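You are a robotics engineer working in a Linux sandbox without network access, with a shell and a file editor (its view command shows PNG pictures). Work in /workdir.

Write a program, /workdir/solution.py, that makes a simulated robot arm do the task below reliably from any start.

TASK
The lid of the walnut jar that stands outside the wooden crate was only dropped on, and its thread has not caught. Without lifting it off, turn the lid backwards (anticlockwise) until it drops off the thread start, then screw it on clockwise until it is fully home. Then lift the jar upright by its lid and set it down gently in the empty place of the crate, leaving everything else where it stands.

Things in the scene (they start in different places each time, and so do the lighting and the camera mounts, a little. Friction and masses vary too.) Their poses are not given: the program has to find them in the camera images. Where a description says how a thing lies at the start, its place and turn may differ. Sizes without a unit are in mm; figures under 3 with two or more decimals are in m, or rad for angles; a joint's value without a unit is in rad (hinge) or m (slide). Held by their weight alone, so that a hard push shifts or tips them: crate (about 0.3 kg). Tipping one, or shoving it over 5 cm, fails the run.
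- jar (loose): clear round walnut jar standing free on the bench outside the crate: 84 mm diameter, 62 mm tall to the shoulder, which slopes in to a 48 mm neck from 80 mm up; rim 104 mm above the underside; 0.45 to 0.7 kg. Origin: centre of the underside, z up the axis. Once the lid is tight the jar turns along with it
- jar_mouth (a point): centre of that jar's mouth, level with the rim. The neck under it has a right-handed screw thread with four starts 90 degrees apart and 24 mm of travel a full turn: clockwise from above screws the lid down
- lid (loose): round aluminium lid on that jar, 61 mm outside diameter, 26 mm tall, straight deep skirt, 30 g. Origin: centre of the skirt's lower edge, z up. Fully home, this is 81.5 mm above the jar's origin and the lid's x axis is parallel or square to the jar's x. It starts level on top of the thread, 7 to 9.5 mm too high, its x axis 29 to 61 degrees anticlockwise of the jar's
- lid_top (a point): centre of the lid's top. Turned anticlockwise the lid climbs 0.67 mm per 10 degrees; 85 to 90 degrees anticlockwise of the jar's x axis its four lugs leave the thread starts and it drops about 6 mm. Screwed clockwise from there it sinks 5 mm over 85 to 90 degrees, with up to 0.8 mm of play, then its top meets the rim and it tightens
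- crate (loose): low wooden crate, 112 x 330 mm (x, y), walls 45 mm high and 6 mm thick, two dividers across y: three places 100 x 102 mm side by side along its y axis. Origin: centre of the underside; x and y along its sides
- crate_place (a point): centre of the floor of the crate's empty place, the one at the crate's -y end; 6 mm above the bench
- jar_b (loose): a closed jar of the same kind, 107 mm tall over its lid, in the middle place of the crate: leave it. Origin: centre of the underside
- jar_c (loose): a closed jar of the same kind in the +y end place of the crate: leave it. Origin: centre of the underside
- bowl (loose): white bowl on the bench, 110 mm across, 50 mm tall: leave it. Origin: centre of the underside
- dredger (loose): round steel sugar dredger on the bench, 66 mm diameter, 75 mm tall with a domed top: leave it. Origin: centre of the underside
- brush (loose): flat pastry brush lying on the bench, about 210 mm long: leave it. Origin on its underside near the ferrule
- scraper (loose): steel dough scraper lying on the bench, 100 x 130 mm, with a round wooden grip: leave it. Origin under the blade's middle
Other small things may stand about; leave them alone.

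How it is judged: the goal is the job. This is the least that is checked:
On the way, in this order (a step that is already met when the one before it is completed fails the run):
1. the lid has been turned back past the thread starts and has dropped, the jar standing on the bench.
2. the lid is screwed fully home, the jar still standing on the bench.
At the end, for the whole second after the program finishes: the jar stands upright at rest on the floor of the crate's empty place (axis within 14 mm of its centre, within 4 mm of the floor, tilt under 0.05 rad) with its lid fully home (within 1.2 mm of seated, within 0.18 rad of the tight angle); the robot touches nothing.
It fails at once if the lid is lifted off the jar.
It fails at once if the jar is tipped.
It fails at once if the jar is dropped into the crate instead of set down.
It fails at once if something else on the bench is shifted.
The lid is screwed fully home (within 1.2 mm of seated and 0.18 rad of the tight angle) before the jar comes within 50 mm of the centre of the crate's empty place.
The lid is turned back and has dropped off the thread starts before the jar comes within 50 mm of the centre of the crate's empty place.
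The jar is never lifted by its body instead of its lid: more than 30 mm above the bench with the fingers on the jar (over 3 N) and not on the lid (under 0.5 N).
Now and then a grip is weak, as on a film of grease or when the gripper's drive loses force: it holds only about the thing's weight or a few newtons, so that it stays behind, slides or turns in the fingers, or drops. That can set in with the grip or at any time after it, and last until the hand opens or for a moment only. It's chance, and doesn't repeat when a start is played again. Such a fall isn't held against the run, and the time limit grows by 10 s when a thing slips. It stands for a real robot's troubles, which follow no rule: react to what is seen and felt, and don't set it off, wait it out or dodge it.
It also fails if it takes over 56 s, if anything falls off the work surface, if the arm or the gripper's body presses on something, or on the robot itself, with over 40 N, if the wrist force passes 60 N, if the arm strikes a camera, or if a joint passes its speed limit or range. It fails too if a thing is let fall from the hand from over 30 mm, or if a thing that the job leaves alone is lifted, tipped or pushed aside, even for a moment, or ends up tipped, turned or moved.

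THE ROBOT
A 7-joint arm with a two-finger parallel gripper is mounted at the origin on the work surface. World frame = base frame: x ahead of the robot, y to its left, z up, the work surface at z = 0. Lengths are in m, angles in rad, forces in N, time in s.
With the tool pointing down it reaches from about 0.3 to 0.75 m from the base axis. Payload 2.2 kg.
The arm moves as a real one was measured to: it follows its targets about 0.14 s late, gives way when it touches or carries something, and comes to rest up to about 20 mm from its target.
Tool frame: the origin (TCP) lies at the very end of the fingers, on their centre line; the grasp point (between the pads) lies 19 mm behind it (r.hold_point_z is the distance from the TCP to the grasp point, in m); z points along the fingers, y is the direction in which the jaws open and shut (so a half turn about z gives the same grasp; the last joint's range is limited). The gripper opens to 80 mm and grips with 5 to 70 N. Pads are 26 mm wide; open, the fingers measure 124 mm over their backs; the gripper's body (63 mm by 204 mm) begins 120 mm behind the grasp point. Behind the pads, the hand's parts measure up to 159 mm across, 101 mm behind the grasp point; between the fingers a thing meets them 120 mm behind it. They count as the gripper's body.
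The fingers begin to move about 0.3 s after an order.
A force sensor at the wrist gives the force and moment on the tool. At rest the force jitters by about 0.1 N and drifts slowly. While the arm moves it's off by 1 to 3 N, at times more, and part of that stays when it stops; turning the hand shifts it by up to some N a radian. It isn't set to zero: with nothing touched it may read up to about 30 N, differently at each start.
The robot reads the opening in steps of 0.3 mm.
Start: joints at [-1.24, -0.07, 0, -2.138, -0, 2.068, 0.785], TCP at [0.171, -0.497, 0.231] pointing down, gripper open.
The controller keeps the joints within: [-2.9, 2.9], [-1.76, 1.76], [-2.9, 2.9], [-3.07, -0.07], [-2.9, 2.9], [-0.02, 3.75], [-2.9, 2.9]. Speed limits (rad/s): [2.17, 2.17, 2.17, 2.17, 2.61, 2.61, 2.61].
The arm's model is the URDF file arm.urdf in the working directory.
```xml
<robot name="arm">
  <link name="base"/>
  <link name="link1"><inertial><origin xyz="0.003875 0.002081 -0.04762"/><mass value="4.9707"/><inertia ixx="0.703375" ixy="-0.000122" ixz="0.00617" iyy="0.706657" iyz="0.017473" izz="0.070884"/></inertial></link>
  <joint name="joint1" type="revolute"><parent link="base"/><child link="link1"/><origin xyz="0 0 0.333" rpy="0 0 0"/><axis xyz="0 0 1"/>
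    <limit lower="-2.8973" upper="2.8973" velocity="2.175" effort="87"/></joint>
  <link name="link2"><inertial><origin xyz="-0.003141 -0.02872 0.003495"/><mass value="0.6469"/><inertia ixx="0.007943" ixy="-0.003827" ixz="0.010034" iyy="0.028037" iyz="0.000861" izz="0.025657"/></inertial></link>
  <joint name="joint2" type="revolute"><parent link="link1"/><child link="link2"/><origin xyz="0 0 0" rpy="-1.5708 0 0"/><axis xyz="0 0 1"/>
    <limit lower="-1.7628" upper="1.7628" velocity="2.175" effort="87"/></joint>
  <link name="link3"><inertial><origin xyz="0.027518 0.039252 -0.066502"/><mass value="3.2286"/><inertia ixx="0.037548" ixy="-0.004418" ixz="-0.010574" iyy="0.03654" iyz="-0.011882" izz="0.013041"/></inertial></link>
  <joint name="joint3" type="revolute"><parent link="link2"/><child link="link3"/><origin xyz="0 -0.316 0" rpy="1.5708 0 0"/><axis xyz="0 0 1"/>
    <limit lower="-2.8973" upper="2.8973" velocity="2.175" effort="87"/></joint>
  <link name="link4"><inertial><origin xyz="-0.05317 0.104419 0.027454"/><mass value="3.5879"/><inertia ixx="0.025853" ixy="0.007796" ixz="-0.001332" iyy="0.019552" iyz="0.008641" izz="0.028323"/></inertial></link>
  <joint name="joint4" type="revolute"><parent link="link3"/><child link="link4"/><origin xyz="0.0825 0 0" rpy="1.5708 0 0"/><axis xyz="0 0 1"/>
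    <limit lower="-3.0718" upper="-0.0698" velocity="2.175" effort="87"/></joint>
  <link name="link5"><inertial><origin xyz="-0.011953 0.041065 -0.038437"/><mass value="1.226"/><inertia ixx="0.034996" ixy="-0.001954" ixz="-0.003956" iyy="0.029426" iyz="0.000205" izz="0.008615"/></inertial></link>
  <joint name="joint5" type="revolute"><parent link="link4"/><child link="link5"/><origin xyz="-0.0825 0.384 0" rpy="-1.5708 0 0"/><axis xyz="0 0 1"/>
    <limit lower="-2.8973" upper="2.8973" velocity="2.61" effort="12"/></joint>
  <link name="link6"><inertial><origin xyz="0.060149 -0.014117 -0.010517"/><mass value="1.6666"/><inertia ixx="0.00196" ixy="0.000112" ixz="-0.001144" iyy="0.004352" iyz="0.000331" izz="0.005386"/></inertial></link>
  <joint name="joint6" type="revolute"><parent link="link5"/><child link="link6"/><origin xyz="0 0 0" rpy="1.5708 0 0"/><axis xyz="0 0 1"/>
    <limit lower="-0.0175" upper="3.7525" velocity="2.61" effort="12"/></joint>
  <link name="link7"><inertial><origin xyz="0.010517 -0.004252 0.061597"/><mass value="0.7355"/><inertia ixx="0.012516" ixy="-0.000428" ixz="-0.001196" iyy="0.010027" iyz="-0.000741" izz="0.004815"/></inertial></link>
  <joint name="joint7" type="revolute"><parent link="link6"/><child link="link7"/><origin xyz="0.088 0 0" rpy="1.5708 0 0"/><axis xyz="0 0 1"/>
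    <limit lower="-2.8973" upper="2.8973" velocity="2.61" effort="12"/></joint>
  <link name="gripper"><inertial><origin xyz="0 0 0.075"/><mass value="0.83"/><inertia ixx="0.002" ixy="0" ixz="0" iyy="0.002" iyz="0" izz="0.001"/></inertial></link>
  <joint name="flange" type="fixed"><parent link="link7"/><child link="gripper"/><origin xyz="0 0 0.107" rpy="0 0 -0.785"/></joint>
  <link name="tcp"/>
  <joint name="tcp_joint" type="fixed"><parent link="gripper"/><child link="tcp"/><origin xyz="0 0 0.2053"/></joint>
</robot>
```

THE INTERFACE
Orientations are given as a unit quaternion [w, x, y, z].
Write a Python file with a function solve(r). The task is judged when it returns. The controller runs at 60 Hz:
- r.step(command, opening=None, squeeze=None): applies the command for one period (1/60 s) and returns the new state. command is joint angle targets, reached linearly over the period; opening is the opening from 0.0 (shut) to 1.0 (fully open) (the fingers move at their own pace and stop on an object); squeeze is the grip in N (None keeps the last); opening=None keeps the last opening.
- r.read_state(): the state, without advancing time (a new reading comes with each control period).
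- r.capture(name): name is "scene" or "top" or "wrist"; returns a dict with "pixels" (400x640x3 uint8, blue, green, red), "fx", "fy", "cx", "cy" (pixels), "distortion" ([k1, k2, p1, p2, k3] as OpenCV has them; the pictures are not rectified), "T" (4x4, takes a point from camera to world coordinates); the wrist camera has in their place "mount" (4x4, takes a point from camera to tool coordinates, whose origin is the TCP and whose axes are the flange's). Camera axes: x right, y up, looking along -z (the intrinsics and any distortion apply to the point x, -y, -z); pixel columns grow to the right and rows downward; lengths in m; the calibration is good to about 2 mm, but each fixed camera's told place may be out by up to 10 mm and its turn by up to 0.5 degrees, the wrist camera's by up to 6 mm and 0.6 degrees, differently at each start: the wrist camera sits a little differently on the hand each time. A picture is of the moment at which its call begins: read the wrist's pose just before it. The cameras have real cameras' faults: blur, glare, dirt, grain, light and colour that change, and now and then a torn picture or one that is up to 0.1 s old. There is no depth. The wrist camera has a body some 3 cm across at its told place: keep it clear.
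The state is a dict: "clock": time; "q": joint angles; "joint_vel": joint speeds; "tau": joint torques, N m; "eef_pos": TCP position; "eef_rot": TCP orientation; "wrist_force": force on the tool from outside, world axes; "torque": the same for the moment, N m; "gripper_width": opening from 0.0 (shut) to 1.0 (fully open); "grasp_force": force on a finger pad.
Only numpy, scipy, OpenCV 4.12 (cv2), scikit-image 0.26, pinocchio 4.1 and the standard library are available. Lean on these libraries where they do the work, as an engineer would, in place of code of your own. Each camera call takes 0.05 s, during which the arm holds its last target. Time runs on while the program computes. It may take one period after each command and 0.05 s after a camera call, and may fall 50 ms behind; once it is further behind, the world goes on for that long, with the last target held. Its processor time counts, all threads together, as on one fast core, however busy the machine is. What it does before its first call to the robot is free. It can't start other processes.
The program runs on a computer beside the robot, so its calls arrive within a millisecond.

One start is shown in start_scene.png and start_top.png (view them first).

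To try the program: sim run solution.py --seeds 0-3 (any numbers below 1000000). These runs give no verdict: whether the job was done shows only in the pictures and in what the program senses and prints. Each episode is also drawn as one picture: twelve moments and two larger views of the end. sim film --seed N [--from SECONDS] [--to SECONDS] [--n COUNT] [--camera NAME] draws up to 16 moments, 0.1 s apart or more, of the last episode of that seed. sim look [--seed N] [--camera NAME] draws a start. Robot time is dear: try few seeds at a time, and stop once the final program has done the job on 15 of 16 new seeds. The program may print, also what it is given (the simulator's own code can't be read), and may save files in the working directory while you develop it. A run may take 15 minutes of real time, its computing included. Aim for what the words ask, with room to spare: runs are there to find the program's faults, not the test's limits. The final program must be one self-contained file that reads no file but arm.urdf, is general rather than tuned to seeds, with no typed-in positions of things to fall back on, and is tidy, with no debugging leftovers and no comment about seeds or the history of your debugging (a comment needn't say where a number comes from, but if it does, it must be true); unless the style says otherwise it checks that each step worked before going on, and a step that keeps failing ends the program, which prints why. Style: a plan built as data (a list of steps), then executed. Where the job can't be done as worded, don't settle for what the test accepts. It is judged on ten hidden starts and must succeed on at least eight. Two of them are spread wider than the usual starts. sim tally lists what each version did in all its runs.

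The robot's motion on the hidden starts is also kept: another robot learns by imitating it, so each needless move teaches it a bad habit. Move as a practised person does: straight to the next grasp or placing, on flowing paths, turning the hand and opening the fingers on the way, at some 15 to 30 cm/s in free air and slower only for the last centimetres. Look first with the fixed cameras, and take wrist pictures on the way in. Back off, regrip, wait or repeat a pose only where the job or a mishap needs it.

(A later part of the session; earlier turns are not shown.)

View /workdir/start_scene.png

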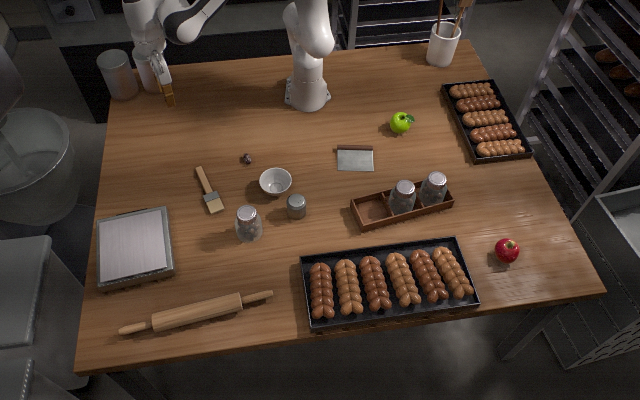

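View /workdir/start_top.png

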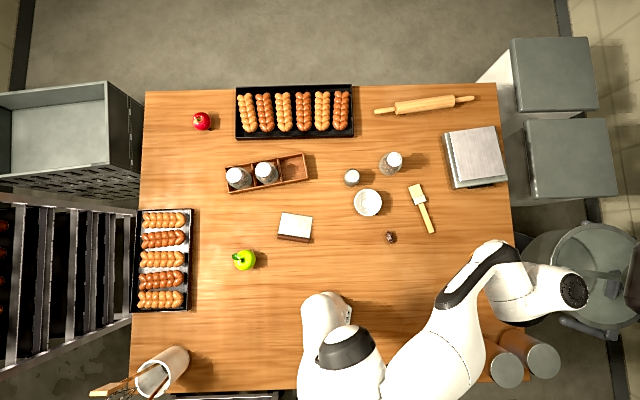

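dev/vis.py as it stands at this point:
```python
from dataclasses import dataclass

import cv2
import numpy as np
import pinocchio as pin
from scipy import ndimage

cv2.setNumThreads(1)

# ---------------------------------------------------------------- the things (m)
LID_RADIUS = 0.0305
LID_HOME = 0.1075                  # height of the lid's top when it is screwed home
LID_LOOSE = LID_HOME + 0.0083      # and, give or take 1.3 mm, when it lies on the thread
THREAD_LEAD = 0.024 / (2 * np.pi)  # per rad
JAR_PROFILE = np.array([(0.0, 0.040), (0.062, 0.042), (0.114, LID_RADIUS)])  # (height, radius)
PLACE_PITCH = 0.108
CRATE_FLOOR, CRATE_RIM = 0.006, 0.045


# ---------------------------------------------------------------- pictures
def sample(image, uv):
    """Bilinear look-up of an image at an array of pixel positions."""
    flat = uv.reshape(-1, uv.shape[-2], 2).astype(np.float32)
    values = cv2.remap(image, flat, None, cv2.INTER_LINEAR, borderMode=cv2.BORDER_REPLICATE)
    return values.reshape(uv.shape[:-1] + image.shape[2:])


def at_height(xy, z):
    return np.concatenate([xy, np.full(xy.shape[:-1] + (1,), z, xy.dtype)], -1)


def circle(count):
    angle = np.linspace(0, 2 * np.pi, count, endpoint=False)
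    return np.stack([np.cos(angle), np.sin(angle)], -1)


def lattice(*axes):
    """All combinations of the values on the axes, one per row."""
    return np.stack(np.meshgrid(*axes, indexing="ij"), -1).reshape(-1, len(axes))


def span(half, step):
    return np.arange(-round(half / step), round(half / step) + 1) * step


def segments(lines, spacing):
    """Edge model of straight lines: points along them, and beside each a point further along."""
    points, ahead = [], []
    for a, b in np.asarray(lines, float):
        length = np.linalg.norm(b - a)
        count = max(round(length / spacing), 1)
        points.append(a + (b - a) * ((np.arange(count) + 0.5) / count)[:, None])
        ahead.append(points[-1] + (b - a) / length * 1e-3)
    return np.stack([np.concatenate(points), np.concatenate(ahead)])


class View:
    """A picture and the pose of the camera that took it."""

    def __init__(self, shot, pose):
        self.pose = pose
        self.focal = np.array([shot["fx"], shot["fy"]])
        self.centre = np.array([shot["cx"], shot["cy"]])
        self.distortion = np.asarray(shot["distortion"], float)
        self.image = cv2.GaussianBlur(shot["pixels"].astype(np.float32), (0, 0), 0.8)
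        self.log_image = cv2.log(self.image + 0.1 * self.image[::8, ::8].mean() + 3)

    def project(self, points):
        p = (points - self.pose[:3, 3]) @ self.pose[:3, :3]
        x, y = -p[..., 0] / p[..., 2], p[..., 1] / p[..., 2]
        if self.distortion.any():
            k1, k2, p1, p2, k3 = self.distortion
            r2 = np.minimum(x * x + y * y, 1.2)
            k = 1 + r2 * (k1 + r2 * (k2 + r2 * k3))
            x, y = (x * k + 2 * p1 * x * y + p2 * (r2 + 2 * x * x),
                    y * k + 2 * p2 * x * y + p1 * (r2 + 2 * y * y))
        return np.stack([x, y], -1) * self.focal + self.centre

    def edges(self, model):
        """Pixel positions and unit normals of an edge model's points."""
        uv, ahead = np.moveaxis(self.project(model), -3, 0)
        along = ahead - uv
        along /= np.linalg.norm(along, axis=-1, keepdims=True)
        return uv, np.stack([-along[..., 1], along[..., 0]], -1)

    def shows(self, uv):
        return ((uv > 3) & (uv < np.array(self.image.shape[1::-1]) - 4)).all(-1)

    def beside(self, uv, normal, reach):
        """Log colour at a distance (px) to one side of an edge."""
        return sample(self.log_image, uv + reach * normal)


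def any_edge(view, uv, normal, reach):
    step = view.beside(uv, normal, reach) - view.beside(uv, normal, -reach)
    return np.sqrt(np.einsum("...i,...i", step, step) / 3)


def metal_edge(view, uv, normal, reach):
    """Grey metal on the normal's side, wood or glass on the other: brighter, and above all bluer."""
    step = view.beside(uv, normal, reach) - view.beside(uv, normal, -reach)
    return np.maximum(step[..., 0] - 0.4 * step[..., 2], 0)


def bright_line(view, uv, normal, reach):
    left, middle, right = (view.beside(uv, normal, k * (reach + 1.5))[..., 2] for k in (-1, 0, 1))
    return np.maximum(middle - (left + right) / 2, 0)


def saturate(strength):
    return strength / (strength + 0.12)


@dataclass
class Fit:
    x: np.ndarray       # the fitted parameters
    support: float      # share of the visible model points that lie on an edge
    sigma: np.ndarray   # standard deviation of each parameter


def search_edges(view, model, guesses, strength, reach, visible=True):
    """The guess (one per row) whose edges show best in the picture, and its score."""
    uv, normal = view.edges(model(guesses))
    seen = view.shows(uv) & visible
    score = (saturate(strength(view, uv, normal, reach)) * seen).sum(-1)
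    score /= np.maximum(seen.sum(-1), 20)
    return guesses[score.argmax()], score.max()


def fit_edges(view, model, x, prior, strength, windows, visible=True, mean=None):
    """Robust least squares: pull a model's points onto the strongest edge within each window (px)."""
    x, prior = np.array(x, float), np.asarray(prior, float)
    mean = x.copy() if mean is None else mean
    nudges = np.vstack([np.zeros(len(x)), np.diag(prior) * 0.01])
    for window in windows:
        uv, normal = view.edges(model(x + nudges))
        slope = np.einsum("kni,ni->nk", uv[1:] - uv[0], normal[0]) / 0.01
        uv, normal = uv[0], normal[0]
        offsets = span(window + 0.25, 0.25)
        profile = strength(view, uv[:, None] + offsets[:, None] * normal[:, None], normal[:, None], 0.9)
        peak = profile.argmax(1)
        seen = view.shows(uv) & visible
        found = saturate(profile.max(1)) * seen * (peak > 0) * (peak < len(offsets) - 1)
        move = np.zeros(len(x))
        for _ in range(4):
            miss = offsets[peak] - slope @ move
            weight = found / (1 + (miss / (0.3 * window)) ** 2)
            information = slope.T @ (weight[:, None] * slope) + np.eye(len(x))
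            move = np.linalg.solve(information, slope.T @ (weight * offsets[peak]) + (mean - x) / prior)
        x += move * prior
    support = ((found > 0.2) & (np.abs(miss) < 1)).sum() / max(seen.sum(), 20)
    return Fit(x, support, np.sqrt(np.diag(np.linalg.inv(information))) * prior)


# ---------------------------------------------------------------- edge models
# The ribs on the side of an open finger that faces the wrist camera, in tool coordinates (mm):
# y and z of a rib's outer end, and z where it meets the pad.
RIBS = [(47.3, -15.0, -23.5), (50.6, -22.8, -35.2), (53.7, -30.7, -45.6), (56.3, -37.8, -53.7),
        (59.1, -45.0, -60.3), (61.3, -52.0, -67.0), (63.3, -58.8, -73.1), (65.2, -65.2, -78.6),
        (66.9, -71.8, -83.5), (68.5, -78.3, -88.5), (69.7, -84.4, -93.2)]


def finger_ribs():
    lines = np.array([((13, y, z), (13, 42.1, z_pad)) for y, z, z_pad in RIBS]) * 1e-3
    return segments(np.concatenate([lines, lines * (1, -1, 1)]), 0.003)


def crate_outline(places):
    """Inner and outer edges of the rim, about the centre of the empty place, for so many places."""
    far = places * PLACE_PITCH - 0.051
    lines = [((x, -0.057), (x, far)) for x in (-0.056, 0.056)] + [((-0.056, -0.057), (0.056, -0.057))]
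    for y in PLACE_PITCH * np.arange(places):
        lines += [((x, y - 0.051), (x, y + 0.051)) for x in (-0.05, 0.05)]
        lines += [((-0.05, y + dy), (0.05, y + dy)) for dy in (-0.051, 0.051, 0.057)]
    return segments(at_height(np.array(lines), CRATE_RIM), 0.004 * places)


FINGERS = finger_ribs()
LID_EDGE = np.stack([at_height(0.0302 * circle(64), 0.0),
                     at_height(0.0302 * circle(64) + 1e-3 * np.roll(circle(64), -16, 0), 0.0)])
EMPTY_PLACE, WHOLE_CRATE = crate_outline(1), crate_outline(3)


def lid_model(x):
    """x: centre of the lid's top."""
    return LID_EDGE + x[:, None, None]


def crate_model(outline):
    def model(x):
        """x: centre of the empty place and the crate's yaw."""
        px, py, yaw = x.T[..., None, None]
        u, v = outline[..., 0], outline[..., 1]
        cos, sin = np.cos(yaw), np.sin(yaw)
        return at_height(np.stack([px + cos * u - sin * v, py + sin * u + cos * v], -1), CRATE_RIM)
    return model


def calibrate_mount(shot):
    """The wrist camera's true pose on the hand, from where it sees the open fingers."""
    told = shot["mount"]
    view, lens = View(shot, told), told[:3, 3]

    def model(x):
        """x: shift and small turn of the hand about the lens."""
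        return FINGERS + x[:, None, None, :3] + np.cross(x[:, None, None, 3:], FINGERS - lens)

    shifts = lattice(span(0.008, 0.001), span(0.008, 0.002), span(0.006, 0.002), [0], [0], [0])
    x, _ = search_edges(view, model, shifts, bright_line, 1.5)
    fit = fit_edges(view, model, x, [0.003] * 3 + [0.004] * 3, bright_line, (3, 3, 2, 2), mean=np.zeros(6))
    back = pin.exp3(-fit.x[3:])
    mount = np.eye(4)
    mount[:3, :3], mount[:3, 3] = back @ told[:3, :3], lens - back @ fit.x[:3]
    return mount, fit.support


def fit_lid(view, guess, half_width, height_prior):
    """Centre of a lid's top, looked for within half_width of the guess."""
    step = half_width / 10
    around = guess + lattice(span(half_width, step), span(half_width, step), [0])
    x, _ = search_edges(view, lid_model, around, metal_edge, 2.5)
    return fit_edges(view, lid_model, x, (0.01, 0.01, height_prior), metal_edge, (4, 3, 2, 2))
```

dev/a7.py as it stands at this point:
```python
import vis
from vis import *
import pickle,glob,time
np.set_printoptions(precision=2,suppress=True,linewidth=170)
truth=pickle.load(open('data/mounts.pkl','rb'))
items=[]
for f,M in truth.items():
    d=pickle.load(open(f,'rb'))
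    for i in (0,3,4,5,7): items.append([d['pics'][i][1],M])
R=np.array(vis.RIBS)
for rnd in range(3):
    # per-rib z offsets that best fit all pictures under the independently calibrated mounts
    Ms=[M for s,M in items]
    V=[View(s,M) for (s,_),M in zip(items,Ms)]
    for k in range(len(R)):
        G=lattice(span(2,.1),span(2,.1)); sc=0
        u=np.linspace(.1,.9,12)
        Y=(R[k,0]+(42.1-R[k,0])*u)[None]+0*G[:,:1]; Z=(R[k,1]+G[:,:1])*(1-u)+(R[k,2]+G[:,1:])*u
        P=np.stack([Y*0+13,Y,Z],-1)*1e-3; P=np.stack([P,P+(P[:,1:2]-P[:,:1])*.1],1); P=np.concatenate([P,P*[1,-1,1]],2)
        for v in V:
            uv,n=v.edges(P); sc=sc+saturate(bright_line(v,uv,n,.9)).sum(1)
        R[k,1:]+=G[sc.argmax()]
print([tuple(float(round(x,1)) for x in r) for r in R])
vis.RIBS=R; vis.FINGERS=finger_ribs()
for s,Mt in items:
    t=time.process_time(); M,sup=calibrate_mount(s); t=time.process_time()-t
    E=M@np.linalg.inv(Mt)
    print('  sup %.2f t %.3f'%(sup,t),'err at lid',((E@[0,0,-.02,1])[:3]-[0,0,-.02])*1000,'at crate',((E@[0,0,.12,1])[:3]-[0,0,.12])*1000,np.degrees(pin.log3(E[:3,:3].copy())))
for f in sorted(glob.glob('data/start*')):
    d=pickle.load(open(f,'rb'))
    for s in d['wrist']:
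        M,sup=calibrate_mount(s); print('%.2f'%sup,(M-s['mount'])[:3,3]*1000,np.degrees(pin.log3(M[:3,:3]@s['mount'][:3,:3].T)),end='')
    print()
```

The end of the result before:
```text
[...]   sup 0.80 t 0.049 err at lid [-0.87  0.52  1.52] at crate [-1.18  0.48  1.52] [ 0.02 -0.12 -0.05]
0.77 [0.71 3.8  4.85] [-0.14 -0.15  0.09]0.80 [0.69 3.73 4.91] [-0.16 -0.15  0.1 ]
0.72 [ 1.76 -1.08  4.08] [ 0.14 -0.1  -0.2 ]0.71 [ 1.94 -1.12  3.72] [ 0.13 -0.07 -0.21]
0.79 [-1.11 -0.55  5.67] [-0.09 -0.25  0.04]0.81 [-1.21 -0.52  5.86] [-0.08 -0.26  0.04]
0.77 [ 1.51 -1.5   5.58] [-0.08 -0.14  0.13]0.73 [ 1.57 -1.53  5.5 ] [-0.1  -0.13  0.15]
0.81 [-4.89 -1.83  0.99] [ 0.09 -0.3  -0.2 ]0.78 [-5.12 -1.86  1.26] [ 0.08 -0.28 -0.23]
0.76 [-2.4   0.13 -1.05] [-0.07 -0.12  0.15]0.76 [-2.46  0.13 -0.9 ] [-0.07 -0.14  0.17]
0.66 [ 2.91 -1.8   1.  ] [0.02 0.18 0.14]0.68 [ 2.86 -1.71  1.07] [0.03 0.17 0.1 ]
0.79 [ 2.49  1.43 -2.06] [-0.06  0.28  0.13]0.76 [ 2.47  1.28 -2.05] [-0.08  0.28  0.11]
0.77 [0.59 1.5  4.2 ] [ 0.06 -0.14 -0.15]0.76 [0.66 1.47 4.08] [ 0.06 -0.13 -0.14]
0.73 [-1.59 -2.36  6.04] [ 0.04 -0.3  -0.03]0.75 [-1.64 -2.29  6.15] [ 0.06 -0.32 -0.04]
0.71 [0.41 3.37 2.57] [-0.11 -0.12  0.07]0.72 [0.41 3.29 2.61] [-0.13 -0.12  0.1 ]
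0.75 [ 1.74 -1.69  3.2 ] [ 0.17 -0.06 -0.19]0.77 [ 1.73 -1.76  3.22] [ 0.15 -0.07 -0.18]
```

```bash
cd /workdir; python3 - <<'E'
s=open('dev/vis.py').read()
s=s.replace('''strength(view, uv[:, None] + offsets[:, None] * normal[:, None], normal[:, None], 0.9)''','''strength(view, uv + offsets[:, None, None] * normal, normal, 0.9).T''')
a=s.index('# The ribs on'); b=s.index('def crate_outline')
s=s[:a]+'''# The ribs on the side of an open finger that faces the wrist camera, in tool coordinates (mm):
# y and z of a rib's outer end, and z where it meets the pad.
RIBS = [(47.3, -13.8, -21.3), (50.6, -22.2, -33.7), (53.7, -30.0, -43.9), (56.3, -37.7, -52.6),
        (59.1, -44.5, -60.2), (61.3, -51.5, -66.9), (63.3, -58.5, -73.2), (65.2, -65.1, -78.7),
        (66.9, -71.7, -83.6), (68.5, -77.7, -88.2), (69.7, -83.9, -92.9)]
OFF = np.zeros(4)

def both_fingers(lines_mm, spacing):
    lines = np.array(lines_mm) * 1e-3
    return segments(np.concatenate([lines, lines[:, ::-1] * (1, -1, 1)]), spacing)


def finger_model():
    """The ribs, the ends of the dark gaps between them, and the pads' outline."""
    outer = np.array([(13, y+OFF[0], z) for y, z, _ in RIBS])
    inner = np.array([(13, 42.1+OFF[1], z) for _, _, z in RIBS])
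    gaps = [(0.7 * a + 0.3 * b, 0.3 * a + 0.7 * b)
            for chain in (outer, inner[::-1]) for a, b in zip(chain, chain[1:])]
    pads = [((13, 40.3+OFF[2], 0), (-13, 40.3+OFF[2], 0)), ((-13, 40.1+OFF[3], -2), (-13, 40.1+OFF[3], -70))]
    return [both_fingers(list(zip(outer, inner)), 0.004), both_fingers(gaps, 0.0015), both_fingers(pads, 0.002)]


def finger_edge(view, uv, normal, reach):
    cuts = np.cumsum([part.shape[1] for part in FINGER_PARTS])[:-1]
    parts = zip((bright_line, shadow_edge, any_edge), np.split(uv, cuts, -2), np.split(normal, cuts, -2))
    return np.concatenate([kind(view, u, n, reach) for kind, u, n in parts], -1)


'''+s[b:]
s=s.replace("FINGERS = finger_ribs()","FINGER_PARTS = finger_model()\nFINGERS = np.concatenate(FINGER_PARTS, 1)")
s=s.replace("shifts, bright_line","shifts, finger_edge").replace("* 3, bright_line","* 3, finger_edge")
s=s.replace('''def bright_line''','''def shadow_edge(view, uv, normal, reach):
    """Darker on the normal's side."""
    return np.maximum(view.beside(uv, normal, -reach) - view.beside(uv, normal, reach), 0)[..., 2]


def bright_line''')
open('dev/vis.py','w').write(s)
s=open('dev/a7.py').read()
a=s.index('R=np.array(vis.RIBS)'); b=s.index('for s,Mt in items')
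s=s[:a]+'''V=[View(s,M) for s,M in items]
def setm():
    vis.FINGER_PARTS=finger_model(); vis.FINGERS=np.concatenate(vis.FINGER_PARTS,1)
for k in range(4):
    sc=[]
    for o in span(1.5,.1):
        vis.OFF[k]=o; setm(); sc.append(sum(saturate(finger_edge(v,*v.edges(vis.FINGERS),.9)).mean() for v in V))
    vis.OFF[k]=span(1.5,.1)[np.argmax(sc)]; print(np.array(sc)[::3])
setm(); print(vis.OFF)
'''+s[b:]
open('dev/a7.py','w').write(s)
E
python3 dev/a7.py
```

```text
[ 9.95 10.33 10.66 10.9  10.97 10.85 10.56 10.15  9.7   9.33  9.05]
[ 9.07  9.55  9.92 10.26 10.69 10.97 10.8  10.45 10.01  9.55  9.21]
[10.41 10.54 10.69 10.84 10.94 10.97 10.91 10.8  10.68 10.57 10.52]
[ 9.67  9.92 10.22 10.54 10.77 10.97 11.19 11.38 11.32 11.06 10.67]
[-0.4  0.  -0.1  0.7]
  sup 0.81 t 0.424 err at lid [0.28 0.46 0.2 ] at crate [-0.39  0.21  0.2 ] [ 0.1  -0.28  0.06]
  sup 0.83 t 0.119 err at lid [0.2  0.48 0.27] at crate [-0.43  0.26  0.27] [ 0.09 -0.26  0.04]
  sup 0.77 t 0.118 err at lid [ 0.63  0.44 -0.4 ] at crate [ 1.06  0.02 -0.4 ] [0.17 0.18 0.02]
  sup 0.76 t 0.115 err at lid [0.26 0.3  0.03] at crate [-0.15 -0.18  0.03] [ 0.19 -0.17  0.22]
  sup 0.85 t 0.115 err at lid [0.12 0.39 0.42] at crate [-0.62 -0.22  0.42] [ 0.25 -0.31  0.13]
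  sup 0.76 t 0.115 err at lid [-0.09  0.09 -0.61] at crate [-0.52 -0.29 -0.61] [ 0.15 -0.17  0.19]
  sup 0.77 t 0.118 err at lid [ 0.47  0.21 -1.52] at crate [ 1.06 -0.02 -1.52] [0.09 0.24 0.02]
  sup 0.86 t 0.116 err at lid [ 0.23  0.1  -0.89] at crate [ 0.22 -0.01 -0.89] [ 0.04 -0.   -0.06]
  sup 0.69 t 0.116 err at lid [ 0.12  0.05 -0.75] at crate [-0.05 -0.14 -0.75] [ 0.08 -0.07 -0.05]
  sup 0.65 t 0.117 err at lid [ 0.19  0.27 -0.98] at crate [ 0.32  0.11 -0.98] [0.06 0.05 0.08]
  sup 0.79 t 0.118 err at lid [-0.05  0.52  0.31] at crate [-0.26  0.4   0.31] [ 0.05 -0.09  0.16]
  sup 0.73 t 0.119 err at lid [ 0.52  0.91 -0.18] at crate [ 0.74  1.33 -0.18] [-0.17  0.09 -0.11]
  sup 0.90 t 0.118 err at lid [0.17 0.54 0.15] at crate [0.13 0.52 0.15] [ 0.01 -0.02 -0.01]
  sup 0.81 t 0.120 err at lid [0.13 0.51 0.14] at crate [-0.15  0.53  0.14] [-0.01 -0.11  0.01]
  sup 0.88 t 0.115 err at lid [-0.15  0.53  0.4 ] at crate [-0.61  0.41  0.4 ] [ 0.05 -0.19  0.09]
  sup 0.84 t 0.116 err at lid [0.06 0.48 0.51] at crate [0.05 0.37 0.51] [ 0.04 -0.    0.1 ]
  sup 0.78 t 0.119 err at lid [-0.06  0.44  0.72] at crate [-0.29  0.61  0.72] [-0.07 -0.09 -0.03]
  sup 0.78 t 0.119 err at lid [0.39 0.15 0.02] at crate [ 0.95 -0.17  0.02] [0.13 0.23 0.12]
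  sup 0.68 t 0.122 err at lid [ 0.47  0.68 -0.07] at crate [ 0.62  0.47 -0.07] [ 0.09  0.06 -0.28]
  sup 0.83 t 0.119 err at lid [0.07 0.54 0.59] at crate [-0.09  0.46  0.59] [ 0.03 -0.07 -0.07]
0.82 [3.45 3.82 1.79] [-0.14 -0.13  0.12]0.81 [3.45 3.76 1.82] [-0.16 -0.14  0.11]
0.87 [ 5.49 -0.6   0.25] [ 0.31 -0.2  -0.18]0.86 [ 5.48 -0.61  0.17] [ 0.31 -0.18 -0.18]
0.72 [ 0.6  -0.75  3.38] [-0.13 -0.15 -0.07]0.79 [ 0.65 -0.65  3.53] [-0.1  -0.2  -0.03]
0.82 [ 4.25 -2.52  2.68] [-0.35 -0.15  0.24]0.82 [ 4.27 -2.55  2.7 ] [-0.35 -0.16  0.22]
0.79 [-3.   -1.84 -1.77] [ 0.1  -0.22 -0.39]0.82 [-3.05 -1.84 -1.71] [ 0.12 -0.21 -0.39]
0.89 [-0.13  0.08 -3.78] [-0.05 -0.15  0.38]0.90 [-0.12  0.09 -3.74] [-0.05 -0.15  0.38]
0.83 [ 0.4  -1.9   3.92] [-0.01  0.24  0.1 ]0.83 [ 0.36 -1.94  3.89] [-0.02  0.26  0.08]
0.76 [0.02 2.1  0.66] [0.15 0.4  0.23]0.75 [0.03 2.02 0.63] [0.14 0.4  0.2 ]
0.79 [2.51 2.23 1.97] [ 0.26 -0.12 -0.24]0.81 [2.51 2.27 2.03] [ 0.28 -0.12 -0.24]
0.87 [ 1.69 -2.08  2.86] [ 0.19 -0.46  0.1 ]0.89 [ 1.64 -2.09  2.87] [ 0.19 -0.45  0.1 ]
0.72 [ 4.6   3.22 -2.05] [-0.19 -0.2   0.03]0.67 [ 4.59  3.16 -2.08] [-0.19 -0.19  0.01]
0.84 [ 5.87 -1.07 -0.95] [ 0.4  -0.2  -0.06]0.83 [ 5.86 -1.07 -0.99] [ 0.41 -0.19 -0.06]
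```

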